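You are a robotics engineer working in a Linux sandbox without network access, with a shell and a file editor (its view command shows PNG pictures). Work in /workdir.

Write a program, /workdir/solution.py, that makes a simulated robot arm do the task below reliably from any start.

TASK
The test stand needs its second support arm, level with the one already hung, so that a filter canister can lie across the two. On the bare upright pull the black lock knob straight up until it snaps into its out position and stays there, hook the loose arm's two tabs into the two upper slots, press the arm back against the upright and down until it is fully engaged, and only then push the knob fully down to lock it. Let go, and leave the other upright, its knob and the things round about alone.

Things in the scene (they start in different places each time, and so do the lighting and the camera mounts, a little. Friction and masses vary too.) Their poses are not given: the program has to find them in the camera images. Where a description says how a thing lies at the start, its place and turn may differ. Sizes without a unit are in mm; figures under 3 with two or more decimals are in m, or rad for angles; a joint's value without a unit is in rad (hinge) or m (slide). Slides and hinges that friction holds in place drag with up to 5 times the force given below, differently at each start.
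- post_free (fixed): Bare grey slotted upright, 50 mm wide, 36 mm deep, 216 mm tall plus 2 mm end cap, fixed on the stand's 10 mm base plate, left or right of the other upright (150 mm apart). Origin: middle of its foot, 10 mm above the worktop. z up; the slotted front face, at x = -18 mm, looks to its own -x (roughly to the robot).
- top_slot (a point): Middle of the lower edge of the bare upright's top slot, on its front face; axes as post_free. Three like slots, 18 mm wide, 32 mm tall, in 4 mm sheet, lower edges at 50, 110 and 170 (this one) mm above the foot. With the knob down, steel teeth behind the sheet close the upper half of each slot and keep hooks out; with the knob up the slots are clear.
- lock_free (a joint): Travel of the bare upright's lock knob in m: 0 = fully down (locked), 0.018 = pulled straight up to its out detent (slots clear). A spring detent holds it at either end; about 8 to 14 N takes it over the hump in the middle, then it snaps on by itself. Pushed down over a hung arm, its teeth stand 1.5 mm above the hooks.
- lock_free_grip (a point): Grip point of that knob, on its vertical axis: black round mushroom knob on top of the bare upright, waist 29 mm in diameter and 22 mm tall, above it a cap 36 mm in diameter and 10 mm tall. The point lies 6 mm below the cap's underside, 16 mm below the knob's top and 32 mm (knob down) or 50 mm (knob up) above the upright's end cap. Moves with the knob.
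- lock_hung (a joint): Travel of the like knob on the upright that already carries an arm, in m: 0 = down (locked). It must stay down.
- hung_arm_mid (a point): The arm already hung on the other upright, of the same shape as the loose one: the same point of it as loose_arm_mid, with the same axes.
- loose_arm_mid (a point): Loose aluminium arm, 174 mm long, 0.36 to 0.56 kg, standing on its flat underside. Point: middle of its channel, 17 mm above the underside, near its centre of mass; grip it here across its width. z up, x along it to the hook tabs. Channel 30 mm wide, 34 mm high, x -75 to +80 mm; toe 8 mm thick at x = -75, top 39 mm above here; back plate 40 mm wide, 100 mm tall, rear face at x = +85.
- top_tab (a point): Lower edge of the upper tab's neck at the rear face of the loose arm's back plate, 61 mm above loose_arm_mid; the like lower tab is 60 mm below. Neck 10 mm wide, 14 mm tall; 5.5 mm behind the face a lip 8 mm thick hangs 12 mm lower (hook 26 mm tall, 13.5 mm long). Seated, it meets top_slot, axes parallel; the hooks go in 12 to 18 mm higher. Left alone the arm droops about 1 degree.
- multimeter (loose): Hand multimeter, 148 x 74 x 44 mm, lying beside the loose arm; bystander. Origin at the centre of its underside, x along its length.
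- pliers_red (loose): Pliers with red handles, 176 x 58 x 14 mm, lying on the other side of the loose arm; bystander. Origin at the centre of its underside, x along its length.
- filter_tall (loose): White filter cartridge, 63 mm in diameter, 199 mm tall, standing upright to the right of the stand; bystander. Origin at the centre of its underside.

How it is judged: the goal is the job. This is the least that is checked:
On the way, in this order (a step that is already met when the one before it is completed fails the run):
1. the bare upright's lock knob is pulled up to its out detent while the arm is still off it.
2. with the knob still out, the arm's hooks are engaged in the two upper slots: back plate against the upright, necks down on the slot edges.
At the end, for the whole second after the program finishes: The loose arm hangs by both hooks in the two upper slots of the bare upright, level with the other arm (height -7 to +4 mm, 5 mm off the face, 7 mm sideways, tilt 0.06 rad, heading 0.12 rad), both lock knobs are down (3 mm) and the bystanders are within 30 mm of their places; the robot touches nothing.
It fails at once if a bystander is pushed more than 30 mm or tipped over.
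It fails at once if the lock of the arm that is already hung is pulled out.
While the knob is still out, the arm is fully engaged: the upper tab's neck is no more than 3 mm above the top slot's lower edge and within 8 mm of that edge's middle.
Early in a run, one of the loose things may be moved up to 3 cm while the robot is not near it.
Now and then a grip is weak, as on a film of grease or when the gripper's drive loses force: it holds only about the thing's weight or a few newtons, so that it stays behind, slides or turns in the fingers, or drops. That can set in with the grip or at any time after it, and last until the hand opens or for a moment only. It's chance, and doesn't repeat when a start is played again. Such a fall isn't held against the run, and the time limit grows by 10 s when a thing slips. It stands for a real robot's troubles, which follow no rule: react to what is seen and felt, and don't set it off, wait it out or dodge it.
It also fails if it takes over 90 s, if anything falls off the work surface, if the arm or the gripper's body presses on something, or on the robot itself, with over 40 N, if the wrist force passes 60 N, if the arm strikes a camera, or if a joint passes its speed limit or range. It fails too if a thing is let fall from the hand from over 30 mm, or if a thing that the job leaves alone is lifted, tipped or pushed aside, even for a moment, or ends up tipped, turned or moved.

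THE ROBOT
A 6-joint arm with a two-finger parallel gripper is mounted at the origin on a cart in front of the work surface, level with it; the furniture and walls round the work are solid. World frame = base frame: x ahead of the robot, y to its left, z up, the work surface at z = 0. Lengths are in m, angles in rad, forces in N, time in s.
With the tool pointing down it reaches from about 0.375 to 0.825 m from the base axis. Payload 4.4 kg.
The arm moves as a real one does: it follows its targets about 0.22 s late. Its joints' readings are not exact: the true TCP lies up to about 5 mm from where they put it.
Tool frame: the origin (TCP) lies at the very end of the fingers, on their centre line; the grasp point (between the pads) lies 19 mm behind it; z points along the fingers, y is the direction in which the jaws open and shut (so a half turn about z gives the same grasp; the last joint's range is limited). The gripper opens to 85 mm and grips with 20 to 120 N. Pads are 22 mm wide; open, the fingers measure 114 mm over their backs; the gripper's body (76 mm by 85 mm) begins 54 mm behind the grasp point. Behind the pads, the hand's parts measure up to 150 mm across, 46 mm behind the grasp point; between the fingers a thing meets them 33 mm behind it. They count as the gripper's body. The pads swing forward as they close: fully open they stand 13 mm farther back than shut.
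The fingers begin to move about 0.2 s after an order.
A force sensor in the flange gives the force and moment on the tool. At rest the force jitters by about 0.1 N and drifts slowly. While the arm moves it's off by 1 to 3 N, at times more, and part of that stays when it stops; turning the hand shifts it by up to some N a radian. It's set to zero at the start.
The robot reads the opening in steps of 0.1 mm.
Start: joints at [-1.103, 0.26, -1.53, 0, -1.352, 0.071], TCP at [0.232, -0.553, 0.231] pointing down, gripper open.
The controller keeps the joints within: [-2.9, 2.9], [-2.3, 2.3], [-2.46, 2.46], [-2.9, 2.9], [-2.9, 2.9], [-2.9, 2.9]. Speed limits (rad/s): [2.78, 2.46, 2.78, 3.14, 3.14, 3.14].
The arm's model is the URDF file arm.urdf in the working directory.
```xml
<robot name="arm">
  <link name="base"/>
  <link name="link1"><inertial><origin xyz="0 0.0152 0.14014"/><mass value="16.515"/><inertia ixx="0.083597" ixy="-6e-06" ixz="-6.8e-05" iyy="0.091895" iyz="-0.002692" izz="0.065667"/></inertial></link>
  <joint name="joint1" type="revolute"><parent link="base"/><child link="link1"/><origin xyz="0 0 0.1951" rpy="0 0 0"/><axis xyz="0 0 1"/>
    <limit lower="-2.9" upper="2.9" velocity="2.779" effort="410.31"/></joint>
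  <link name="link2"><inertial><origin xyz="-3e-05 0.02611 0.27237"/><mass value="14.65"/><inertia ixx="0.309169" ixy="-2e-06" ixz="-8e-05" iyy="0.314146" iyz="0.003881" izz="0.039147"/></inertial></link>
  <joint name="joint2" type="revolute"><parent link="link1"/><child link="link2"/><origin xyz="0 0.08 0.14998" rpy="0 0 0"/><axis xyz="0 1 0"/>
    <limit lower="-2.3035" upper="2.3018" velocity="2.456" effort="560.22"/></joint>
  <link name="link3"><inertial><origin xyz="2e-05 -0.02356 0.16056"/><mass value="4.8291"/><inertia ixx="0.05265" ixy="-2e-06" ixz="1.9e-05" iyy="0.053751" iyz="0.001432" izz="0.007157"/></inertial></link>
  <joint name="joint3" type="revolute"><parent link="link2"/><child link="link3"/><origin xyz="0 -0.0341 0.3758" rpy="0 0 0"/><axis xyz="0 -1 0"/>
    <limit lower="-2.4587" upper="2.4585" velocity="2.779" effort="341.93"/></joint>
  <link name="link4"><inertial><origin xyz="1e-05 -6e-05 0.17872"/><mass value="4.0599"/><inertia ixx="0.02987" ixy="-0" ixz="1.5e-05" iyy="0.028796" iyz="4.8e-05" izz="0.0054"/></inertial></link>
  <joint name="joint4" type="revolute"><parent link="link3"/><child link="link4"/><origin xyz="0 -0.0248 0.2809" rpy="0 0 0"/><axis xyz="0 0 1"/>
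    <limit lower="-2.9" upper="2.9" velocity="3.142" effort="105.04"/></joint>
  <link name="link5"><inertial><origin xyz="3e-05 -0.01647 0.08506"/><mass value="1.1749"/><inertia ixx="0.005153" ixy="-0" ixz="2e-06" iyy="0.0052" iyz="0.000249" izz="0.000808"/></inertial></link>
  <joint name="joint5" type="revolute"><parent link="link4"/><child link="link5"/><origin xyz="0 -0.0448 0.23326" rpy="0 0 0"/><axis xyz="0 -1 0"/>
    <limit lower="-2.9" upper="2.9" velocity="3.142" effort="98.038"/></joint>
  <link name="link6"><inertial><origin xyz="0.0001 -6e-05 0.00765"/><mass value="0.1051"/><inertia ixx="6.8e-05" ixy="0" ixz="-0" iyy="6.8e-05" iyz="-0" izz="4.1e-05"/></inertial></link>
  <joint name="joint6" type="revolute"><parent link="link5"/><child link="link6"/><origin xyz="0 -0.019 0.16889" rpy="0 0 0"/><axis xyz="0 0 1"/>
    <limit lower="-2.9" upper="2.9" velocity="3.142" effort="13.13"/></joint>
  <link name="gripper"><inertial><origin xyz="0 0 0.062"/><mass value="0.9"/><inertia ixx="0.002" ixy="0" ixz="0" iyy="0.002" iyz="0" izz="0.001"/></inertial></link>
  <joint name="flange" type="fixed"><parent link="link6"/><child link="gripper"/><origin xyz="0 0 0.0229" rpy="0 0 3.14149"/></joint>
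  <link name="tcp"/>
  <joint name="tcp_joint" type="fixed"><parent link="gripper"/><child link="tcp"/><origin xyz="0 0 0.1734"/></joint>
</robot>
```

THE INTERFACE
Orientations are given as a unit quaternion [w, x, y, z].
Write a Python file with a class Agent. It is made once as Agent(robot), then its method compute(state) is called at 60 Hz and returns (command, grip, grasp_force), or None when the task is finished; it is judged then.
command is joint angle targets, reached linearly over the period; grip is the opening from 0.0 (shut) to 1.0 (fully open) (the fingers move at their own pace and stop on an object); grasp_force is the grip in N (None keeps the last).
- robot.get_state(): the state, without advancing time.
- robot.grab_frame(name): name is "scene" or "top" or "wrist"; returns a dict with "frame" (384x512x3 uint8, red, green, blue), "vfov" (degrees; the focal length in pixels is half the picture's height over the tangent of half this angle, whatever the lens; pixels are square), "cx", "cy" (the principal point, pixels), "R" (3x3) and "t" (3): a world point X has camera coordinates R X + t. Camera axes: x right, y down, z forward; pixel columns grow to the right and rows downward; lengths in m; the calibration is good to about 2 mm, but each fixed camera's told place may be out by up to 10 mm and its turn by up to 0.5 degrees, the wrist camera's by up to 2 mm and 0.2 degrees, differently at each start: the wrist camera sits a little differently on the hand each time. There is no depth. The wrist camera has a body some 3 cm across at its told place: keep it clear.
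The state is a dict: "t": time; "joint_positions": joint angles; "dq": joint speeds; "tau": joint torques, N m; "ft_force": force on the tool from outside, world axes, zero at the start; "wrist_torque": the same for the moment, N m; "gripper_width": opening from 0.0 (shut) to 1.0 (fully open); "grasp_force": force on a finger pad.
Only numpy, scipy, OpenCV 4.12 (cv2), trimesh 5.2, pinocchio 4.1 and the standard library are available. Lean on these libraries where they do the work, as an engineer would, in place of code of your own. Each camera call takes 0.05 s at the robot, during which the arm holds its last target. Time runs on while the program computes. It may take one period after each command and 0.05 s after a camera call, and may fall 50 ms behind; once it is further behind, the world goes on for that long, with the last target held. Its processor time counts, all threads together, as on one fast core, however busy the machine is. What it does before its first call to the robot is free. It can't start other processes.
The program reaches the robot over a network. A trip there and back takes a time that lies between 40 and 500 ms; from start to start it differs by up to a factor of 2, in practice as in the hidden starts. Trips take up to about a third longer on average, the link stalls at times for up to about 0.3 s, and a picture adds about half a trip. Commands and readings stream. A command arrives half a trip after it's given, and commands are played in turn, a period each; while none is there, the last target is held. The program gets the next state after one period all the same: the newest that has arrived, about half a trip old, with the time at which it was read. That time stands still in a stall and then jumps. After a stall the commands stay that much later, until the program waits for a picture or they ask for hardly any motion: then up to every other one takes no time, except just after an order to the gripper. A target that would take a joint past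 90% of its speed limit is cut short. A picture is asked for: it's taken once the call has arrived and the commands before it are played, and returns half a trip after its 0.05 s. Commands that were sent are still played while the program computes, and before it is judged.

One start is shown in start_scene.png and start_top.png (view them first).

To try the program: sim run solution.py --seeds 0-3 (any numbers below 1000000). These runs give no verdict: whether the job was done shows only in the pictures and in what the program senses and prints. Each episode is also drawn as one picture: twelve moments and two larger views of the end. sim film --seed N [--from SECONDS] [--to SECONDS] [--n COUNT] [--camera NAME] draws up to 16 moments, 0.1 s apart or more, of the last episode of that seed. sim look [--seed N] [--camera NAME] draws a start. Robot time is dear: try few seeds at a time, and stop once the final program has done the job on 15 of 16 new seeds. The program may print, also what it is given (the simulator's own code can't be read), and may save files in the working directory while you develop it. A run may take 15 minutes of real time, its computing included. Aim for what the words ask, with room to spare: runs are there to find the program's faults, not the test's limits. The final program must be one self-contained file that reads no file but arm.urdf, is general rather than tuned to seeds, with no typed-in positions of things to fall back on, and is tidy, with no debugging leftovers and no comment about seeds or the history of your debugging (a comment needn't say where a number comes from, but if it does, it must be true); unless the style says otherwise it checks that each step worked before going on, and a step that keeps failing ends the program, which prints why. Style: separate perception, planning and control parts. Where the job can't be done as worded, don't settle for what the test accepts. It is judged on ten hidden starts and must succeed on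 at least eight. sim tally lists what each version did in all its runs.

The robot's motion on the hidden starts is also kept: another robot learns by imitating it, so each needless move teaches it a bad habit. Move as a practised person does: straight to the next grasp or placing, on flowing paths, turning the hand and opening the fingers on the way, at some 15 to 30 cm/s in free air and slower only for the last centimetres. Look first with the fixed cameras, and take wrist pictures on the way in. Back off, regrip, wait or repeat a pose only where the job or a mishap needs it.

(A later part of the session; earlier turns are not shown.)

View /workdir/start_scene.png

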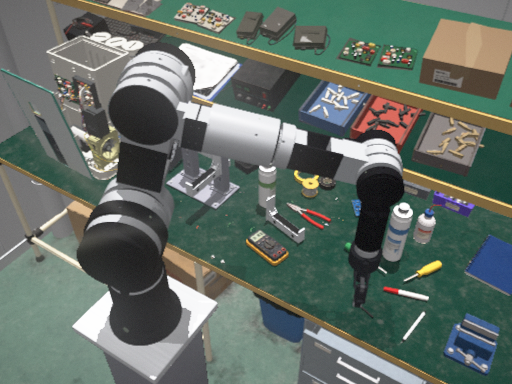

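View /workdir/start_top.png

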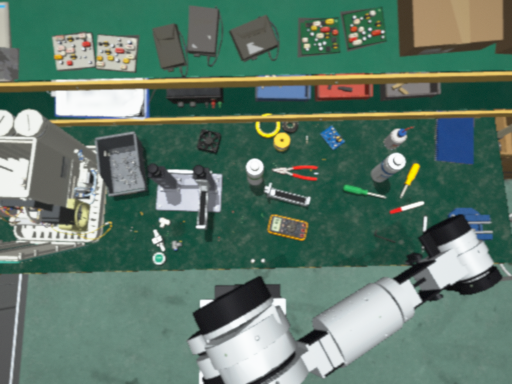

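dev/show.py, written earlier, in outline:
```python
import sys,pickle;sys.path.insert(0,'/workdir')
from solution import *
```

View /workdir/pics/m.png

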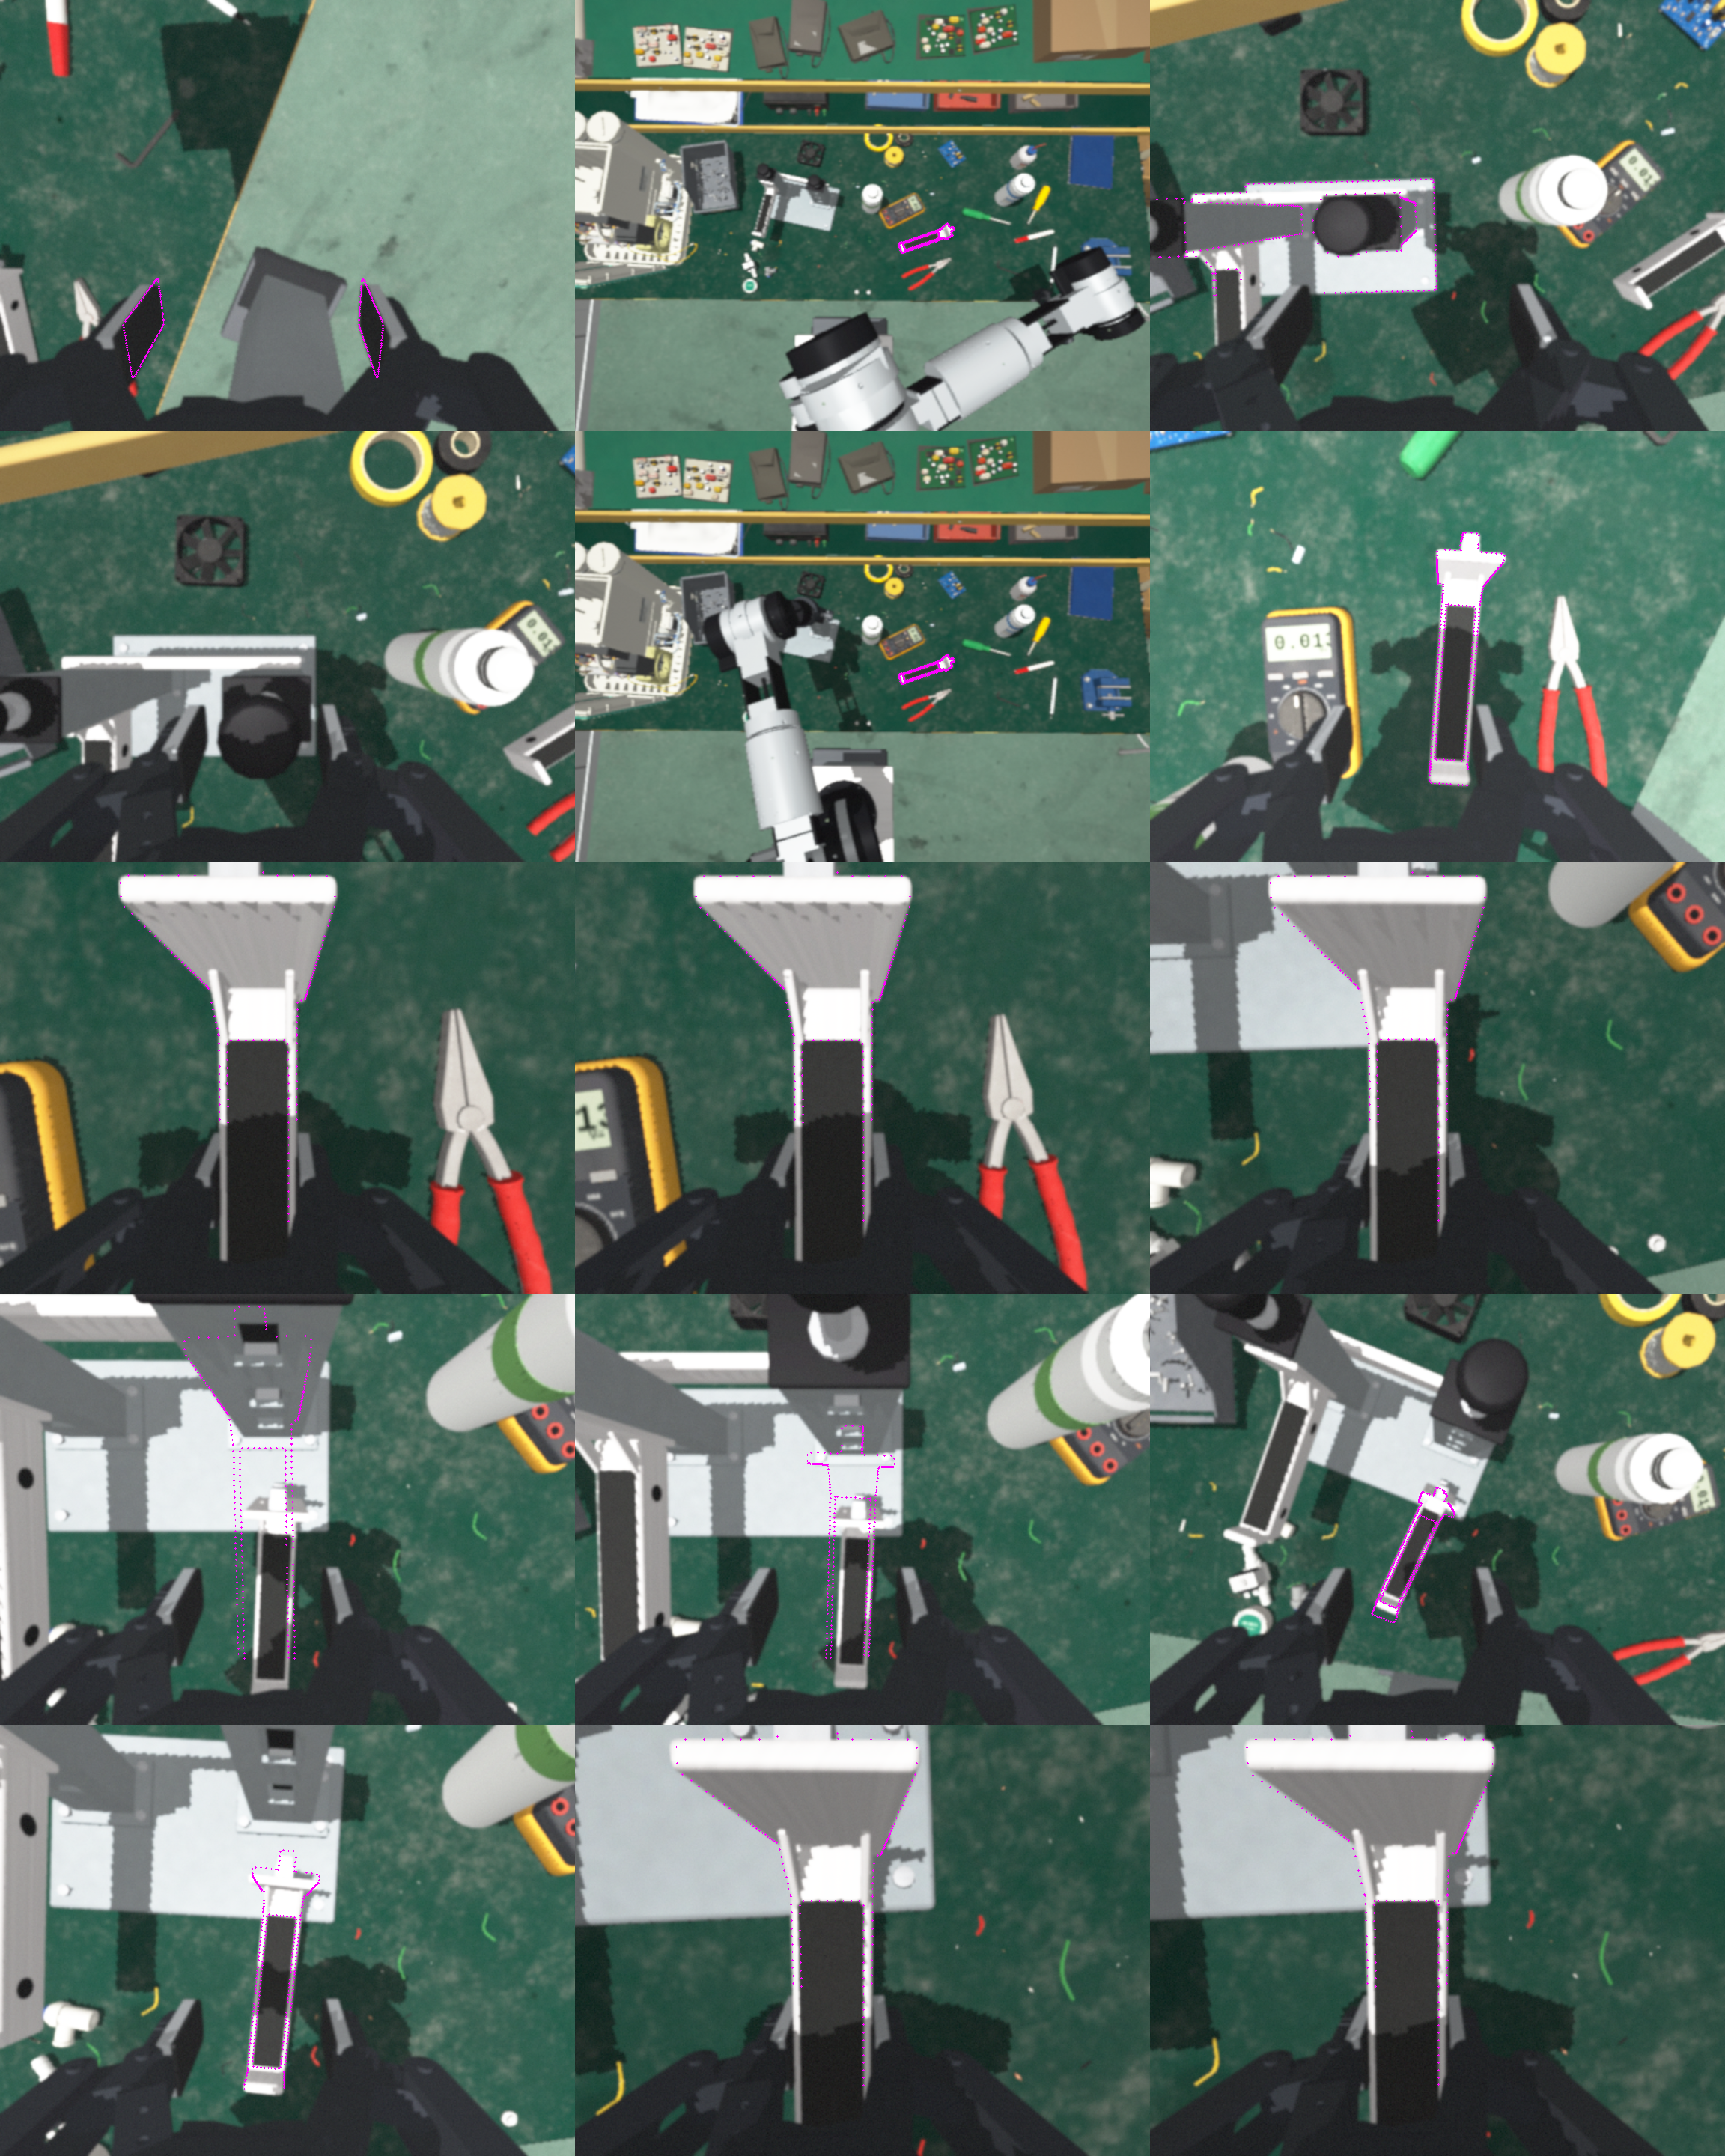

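```bash
cd /workdir && cat > dev/grip.py <<'E'
from show import *
K=Kinematics()
for tag in sys.argv[1:]:
    L=[e for e in load(tag) if e[0]=='tick' and e[2] is not None]
    print(tag)
    for i,e in enumerate(L):
        st=e[1]
        if ('carry' in e[3] or 'hook' in e[3]) and min(x[1]['grasp_force'] for x in L[max(0,i-3):i+3])<65:
            print('%.3f'%st['t'],e[3][-20:],'w %.1f g %.1f'%(st['gripper_width']*85,st['grasp_force']),st['ft_force'].round(1),K.forward(st['joint_positions']).translation)
E
cd dev; python grip.py 802b9 6d226 | head -70; python - <<'E'
from show import *
K=Kinematics();W=Perception()
L=load('802b9');pics=[e for e in L if e[0]=='pic']
W.calibrate_wrist(pics[0][2],K.forward(pics[0][3]['joint_positions']))
hold=Planner.holds()[1];first=None
for k in (10,11,12,13,14):
    v,h=W.wrist_view(pics[k][2],0.029)
    s=h.actInv(W.arm_near(v,h*(first or hold)));first=first or s
    d=first.actInv(s);print(k,d.translation*1000,pin.log3(d.rotation),(apply(d,Planner.HOOKS)-Planner.HOOKS)*1000)
E
```

```text
802b9
27.683 carry/approach/until w 28.9 g 74.1 [10.2 -0.6 -3.5] [ 0.548 -0.195  0.101]
27.700 carry/approach/until w 28.9 g 70.8 [10.2  0.2 -4.2] [ 0.547 -0.194  0.103]
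27.717 carry/approach/until w 29.3 g 43.4 [10.6 -0.5 -4.4] [ 0.546 -0.193  0.105]
27.733 carry/approach/until w 29.3 g 37.9 [10.3 -0.1 -3.4] [ 0.545 -0.192  0.106]
27.750 carry/approach/until w 29.3 g 34.4 [ 9.7 -0.2 -2.7] [ 0.543 -0.191  0.108]
27.767 carry/approach/until w 29.3 g 32.0 [ 9.5  0.  -2.9] [ 0.542 -0.189  0.109]
27.775 carry/approach/until w 28.6 g 80.1 [10.5 -0.  -9.5] [ 0.541 -0.188  0.11 ]
27.792 carry/approach/until w 28.6 g 80.3 [10.7  0.7 -5.6] [ 0.54  -0.187  0.112]
27.808 carry/approach/until w 28.6 g 80.3 [10.   0.5 -3.9] [ 0.538 -0.185  0.114]
6d226
13.775 carry/approach/until w 28.8 g 74.2 [-0.5  1.  -5.4] [ 0.449 -0.175  0.138]
13.783 carry/approach/until w 28.8 g 74.2 [-0.5  0.8 -5. ] [ 0.45  -0.174  0.14 ]
13.808 carry/approach/until w 29.3 g 41.8 [-0.8  0.4 -5.4] [ 0.45  -0.17   0.146]
13.817 carry/approach/until w 29.3 g 41.2 [-0.7  0.7 -5.5] [ 0.451 -0.169  0.148]
13.825 carry/approach/until w 29.3 g 35.1 [-0.8  0.9 -5.1] [ 0.451 -0.168  0.15 ]
13.858 carry/approach/until w 29.5 g 28.7 [-1.2  0.6 -3.7] [ 0.452 -0.162  0.157]
13.867 carry/approach/until w 29.5 g 27.9 [-1.8  0.4 -3.5] [ 0.452 -0.161  0.159]
13.883 carry/approach/until w 28.5 g 79.3 [-1.   0.7 -8.7] [ 0.453 -0.158  0.163]
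13.908 carry/approach/until w 28.5 g 81.1 [-0.7  1.3 -4.3] [ 0.454 -0.153  0.168]
13.917 carry/approach/until w 28.5 g 81.1 [-1.   1.1 -4.2] [ 0.454 -0.152  0.17 ]
10 [0. 0. 0.] [ 0.  0. -0.] [0. 0. 0.]
11 [0.407 0.004 0.58 ] [ 0.    -0.012 -0.   ] [ 0.027 -0.015  1.628]
12 [ 0.389  0.12  -3.615] [ 0.    -0.009  0.003] [ 0.098  0.365 -2.809]
13 [ 0.38   0.11  -3.545] [ 0.    -0.008  0.002] [ 0.115  0.312 -2.809]
14 [ 0.35   0.096 -3.343] [-0.    -0.007  0.001] [ 0.113  0.178 -2.685]
```

```bash
cd /workdir && cat > dev/toe.py <<'E'
from show import *
K=Kinematics();W=Perception();ims=[]
for tag,kh,k in (('802b9',9,10),('c6a9f',5,6)):
    L=load(tag);pics=[e for e in L if e[0]=='pic']
    W.calibrate_wrist(pics[0][2],K.forward(pics[0][3]['joint_positions']))
    W.find_arm(View(pics[1][2]))
    v,h=W.wrist_view(pics[kh][2],0.054);print(W.track_arm(v),W.arm.translation)
    v,h=W.wrist_view(pics[k][2],0.029)
    s=W.arm_near(v,W.arm);d=W.arm.actInv(s);print(d.translation*1000,pin.log3(d.rotation))
    for P in (W.arm,s):
        im=cv2.resize(v.rgb,None,fx=4,fy=4,interpolation=cv2.INTER_CUBIC)
        for q in W.arm_model.outline(v,P).pixels: cv2.circle(im,(int(q[0]*4+2),int(q[1]*4+2)),2,(255,0,255),-1)
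        ims.append(im[280:1380,620:1120])
cv2.imwrite('/workdir/pics/z.png',np.hstack(ims)[...,::-1])
E
python dev/toe.py
```

View /workdir/pics/z.png

```text
True [ 0.557 -0.198  0.018]
[-0.191  0.229  0.597] [ 0.    -0.03   0.004]
False [ 0.515 -0.162  0.017]
Traceback (most recent call last):
  File "/workdir/dev/toe.py", line 9, in <module>
    s=W.arm_near(v,W.arm);d=W.arm.actInv(s);print(d.translation*1000,pin.log3(d.rotation))
                            ~~~~~~~~~~~~^^^
Boost.Python.ArgumentError: Python argument types in
    SE3.actInv(SE3, NoneType)
did not match C++ signature:
    actInv(pinocchio::SE3Tpl<double, 0> {lvalue} self, pinocchio::InertiaTpl<double, 0> inertia)
    actInv(pinocchio::SE3Tpl<double, 0> {lvalue} self, pinocchio::ForceTpl<double, 0> force)
    actInv(pinocchio::SE3Tpl<double, 0> {lvalue} self, pinocchio::MotionTpl<double, 0> motion)
    actInv(pinocchio::SE3Tpl<double, 0> {lvalue} self, pinocchio::SE3Tpl<double, 0> M)
    actInv(pinocchio::SE3Tpl<double, 0> {lvalue} self, Eigen::Matrix<double, 3, 1, 0, 3, 1> point)
```

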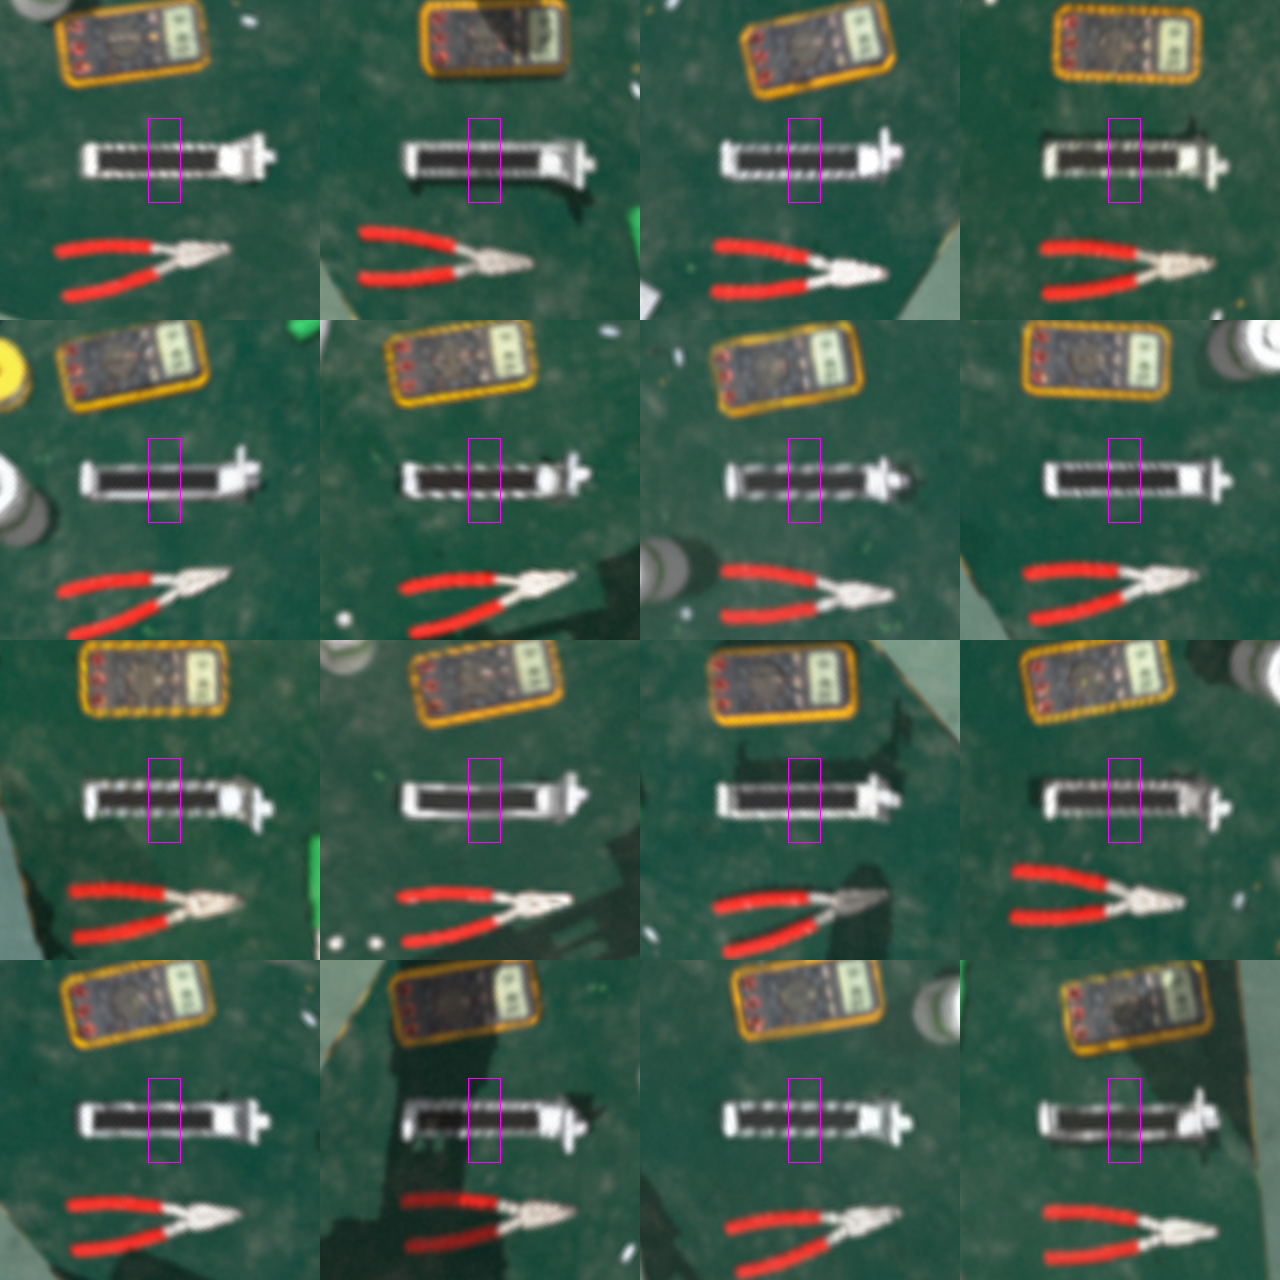

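```bash
cd /workdir && python dev/show.py c6a9f | cut -c1-170 | head -50; sed -i "s/('c6a9f',5,6)/('c6a9f',6,7)/" dev/toe.py; python dev/toe.py
```

View /workdir/pics/z.png

```text
  PIC 0 wrist 0.1
     fit [ 0.231 -0.554  0.251] [-3.142  0.001 -1.174] 0.68 216
  PIC 1 top 0.2583
     fit [ 0.637  0.152 -0.   ] [-0.    -0.    -0.055] 0.82 365
     fit [ 0.636  0.152 -0.   ] [-0.    -0.    -0.051] 0.59 389
     fit [0.628 0.152 0.   ] [-0.    -0.    -0.137] 0.38 372
     fit [ 0.515 -0.162  0.017] [-0.     0.     3.022] 0.68 362
     fit [ 0.513 -0.162  0.017] [ 0.     0.    -0.117] 0.64 357
     fit [ 0.55  -0.291  0.017] [-0.     0.    -3.078] 0.4 351
0.00 pull_knob/approach/until [ 0.232 -0.553  0.25  -1.174 -0.001] [0. 0. 0.] F [0. 0. 0.] M [ 0.   -0.01  0.01] w 84.9 g 0 cpu 436
  PIC 2 wrist 4.4333
     fit [0.635 0.158 0.001] [ 0.002 -0.    -0.048] 0.95 181
4.09 pull_knob/approach/until [ 0.584  0.172  0.32  -0.069  0.289] [55.9 55.2 -7.2] F [-6.6 -2.1 -1.6] M [ 0.02  0.4  -0.15] w 84.9 g 0 cpu 72
5.31 pull_knob/play/until [ 0.638  0.231  0.278 -0.048  0.297] [ 0.8  0.4 -4.5] F [-6.5 -0.9 -2. ] M [ 0.    0.45 -0.18] w 54.0 g 0 cpu 0
5.51 pull_knob/grip/until [ 0.639  0.232  0.273 -0.048  0.298] [0.1 0.1 1.7] F [-6.5 -1.2 -0.4] M [-0.02  0.42 -0.18] w 54.0 g 0 cpu 0
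5.97 pull_knob/push [ 0.639  0.231  0.274 -0.048  0.299] [-0.2  0.4  4.9] F [-9.  -6.   7.6] M [-0.85  0.4  -0.44] w 34.9 g 25 cpu 1
7.55 pull_knob/release/until [ 0.639  0.231  0.291 -0.047  0.3  ] [-0.   0.7 -0. ] F [-5.1  8.2  3. ] M [ 1.77 -0.    0.33] w 34.9 g 26 cpu 0
  PIC 3 wrist 8.025
  PIC 4 top 8.1417
     fit [ 0.507 -0.161  0.017] [-0.     0.     3.014] 0.74 362
7.88 hang_arm/bring_arm/pick/approach/until [ 0.639  0.231  0.292 -0.048  0.3  ] [ 0.   0.9 -0.7] F [-6.  -1.3 -1. ] M [ 0.    0.41 -0.15] w 44.4 g 0 cpu 145
  PIC 5 wrist 10.4833
     fit [ 0.506 -0.154  0.016] [ 0.001 -0.001  3.024] 0.69 249
     fit [ 0.506 -0.154  0.016] [ 0.001 -0.001  3.024] 0.69 249
     fit [ 0.483 -0.153  0.009] [-0.002 -0.    -0.112] 0.59 297
10.32 hang_arm/bring_arm/pick/approach/until [ 0.51  -0.099  0.161 -0.115  0.05 ] [-10.4 -53.4 -65.3] F [-7.3 -1.3  0.4] M [-0.03  0.24 -0.16] w 54.0 g 0 cpu 1012
  PIC 6 wrist 10.7917
     fit [ 0.506 -0.154  0.019] [-0.    -0.001  3.025] 0.95 238
10.66 hang_arm/bring_arm/pick/approach/until [ 0.497 -0.145  0.104 -0.127 -0.002] [  2.1  -8.1 -10.5] F [-7.3 -1.7  0.1] M [-0.07  0.23 -0.16] w 54.0 g 0 cpu 44
11.68 hang_arm/bring_arm/pick/grip/until [ 0.504 -0.155  0.032 -0.118 -0.001] [-0.6  1.1 -7.6] F [-6.2 -1.  -0. ] M [-0.05  0.21 -0.14] w 49.0 g 0 cpu 0
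  PIC 7 wrist 12.4083
     fit [ 0.506 -0.154  0.019] [-0.001 -0.034  3.031] 0.85 99
12.18 hang_arm/bring_arm/carry/until [ 0.503 -0.153  0.025 -0.117 -0.001] [-0.2  0.  -0. ] F [-6.   2.2 35.5] M [ 0.87  0.02 -0.15] w 28.9 g 74 cpu 104
  PIC 8 wrist 13.1083
     fit [ 0.501 -0.153  0.044] [-0.002 -0.05   3.05 ] 0.86 101
12.96 hang_arm/bring_arm/carry/approach/until [ 0.499 -0.153  0.04  -0.113 -0.011] [ 3.8  1.7 53.8] F [-6.4 -1.3 -5.6] M [-0.03  0.15 -0.15] w 28.8 g 74 cpu 15
14.83 hang_arm/let_go/release/until [ 0.484  0.072  0.222  2.031 -0.003] [ -4.9  61.3 -11.5] F [ -5.1 -11.9   0.3] M [-0.3   0.14 -0.47] w 10.7 g 0 cpu 0
15.64 hang_arm/find_fallen_arm/approach/until [0.475 0.157 0.206 2.662 0.001] [ 3.4  3.4 -2. ] F [ -1.4 -11.8   0.3] M [-0.33  0.03 -0.39] w 48.0 g 0 cpu 14
  PIC 9 wrist 18.2583
     fit [0.555 0.204 0.025] [ 1.618 -0.034 -1.62 ] 0.48 306
     fit [0.553 0.158 0.012] [ 1.624 -0.205 -1.622] 0.5 314
     fit [ 0.545 -0.009  0.011] [-1.561  0.093  3.054] 0.29 200
     fit [0.555 0.204 0.025] [ 1.608 -0.038 -1.622] 0.48 317
     fit [0.552 0.15  0.014] [-1.613  0.106  1.524] 0.51 284
     fit [0.551 0.012 0.022] [-1.563  0.032  2.912] 0.24 237
     fit [0.543 0.065 0.042] [-0.002  0.07  -0.063] 0.64 336
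     fit [0.552 0.15  0.018] [-1.6   -0.159  1.524] 0.45 328
     fit [ 0.534 -0.008 -0.001] [ 1.329 -0.119  0.068] 0.85 282
     fit [0.552 0.137 0.012] [ 1.57   0.058 -1.787] 0.16 298
     fit [ 0.553 -0.012  0.006] [ 1.565 -0.024 -0.121] 0.29 264
True [ 0.557 -0.198  0.018]
[-0.191  0.229  0.597] [ 0.    -0.03   0.004]
True [ 0.506 -0.154  0.019]
[-1.164 -0.038 -2.151] [0.    0.038 0.004]
```

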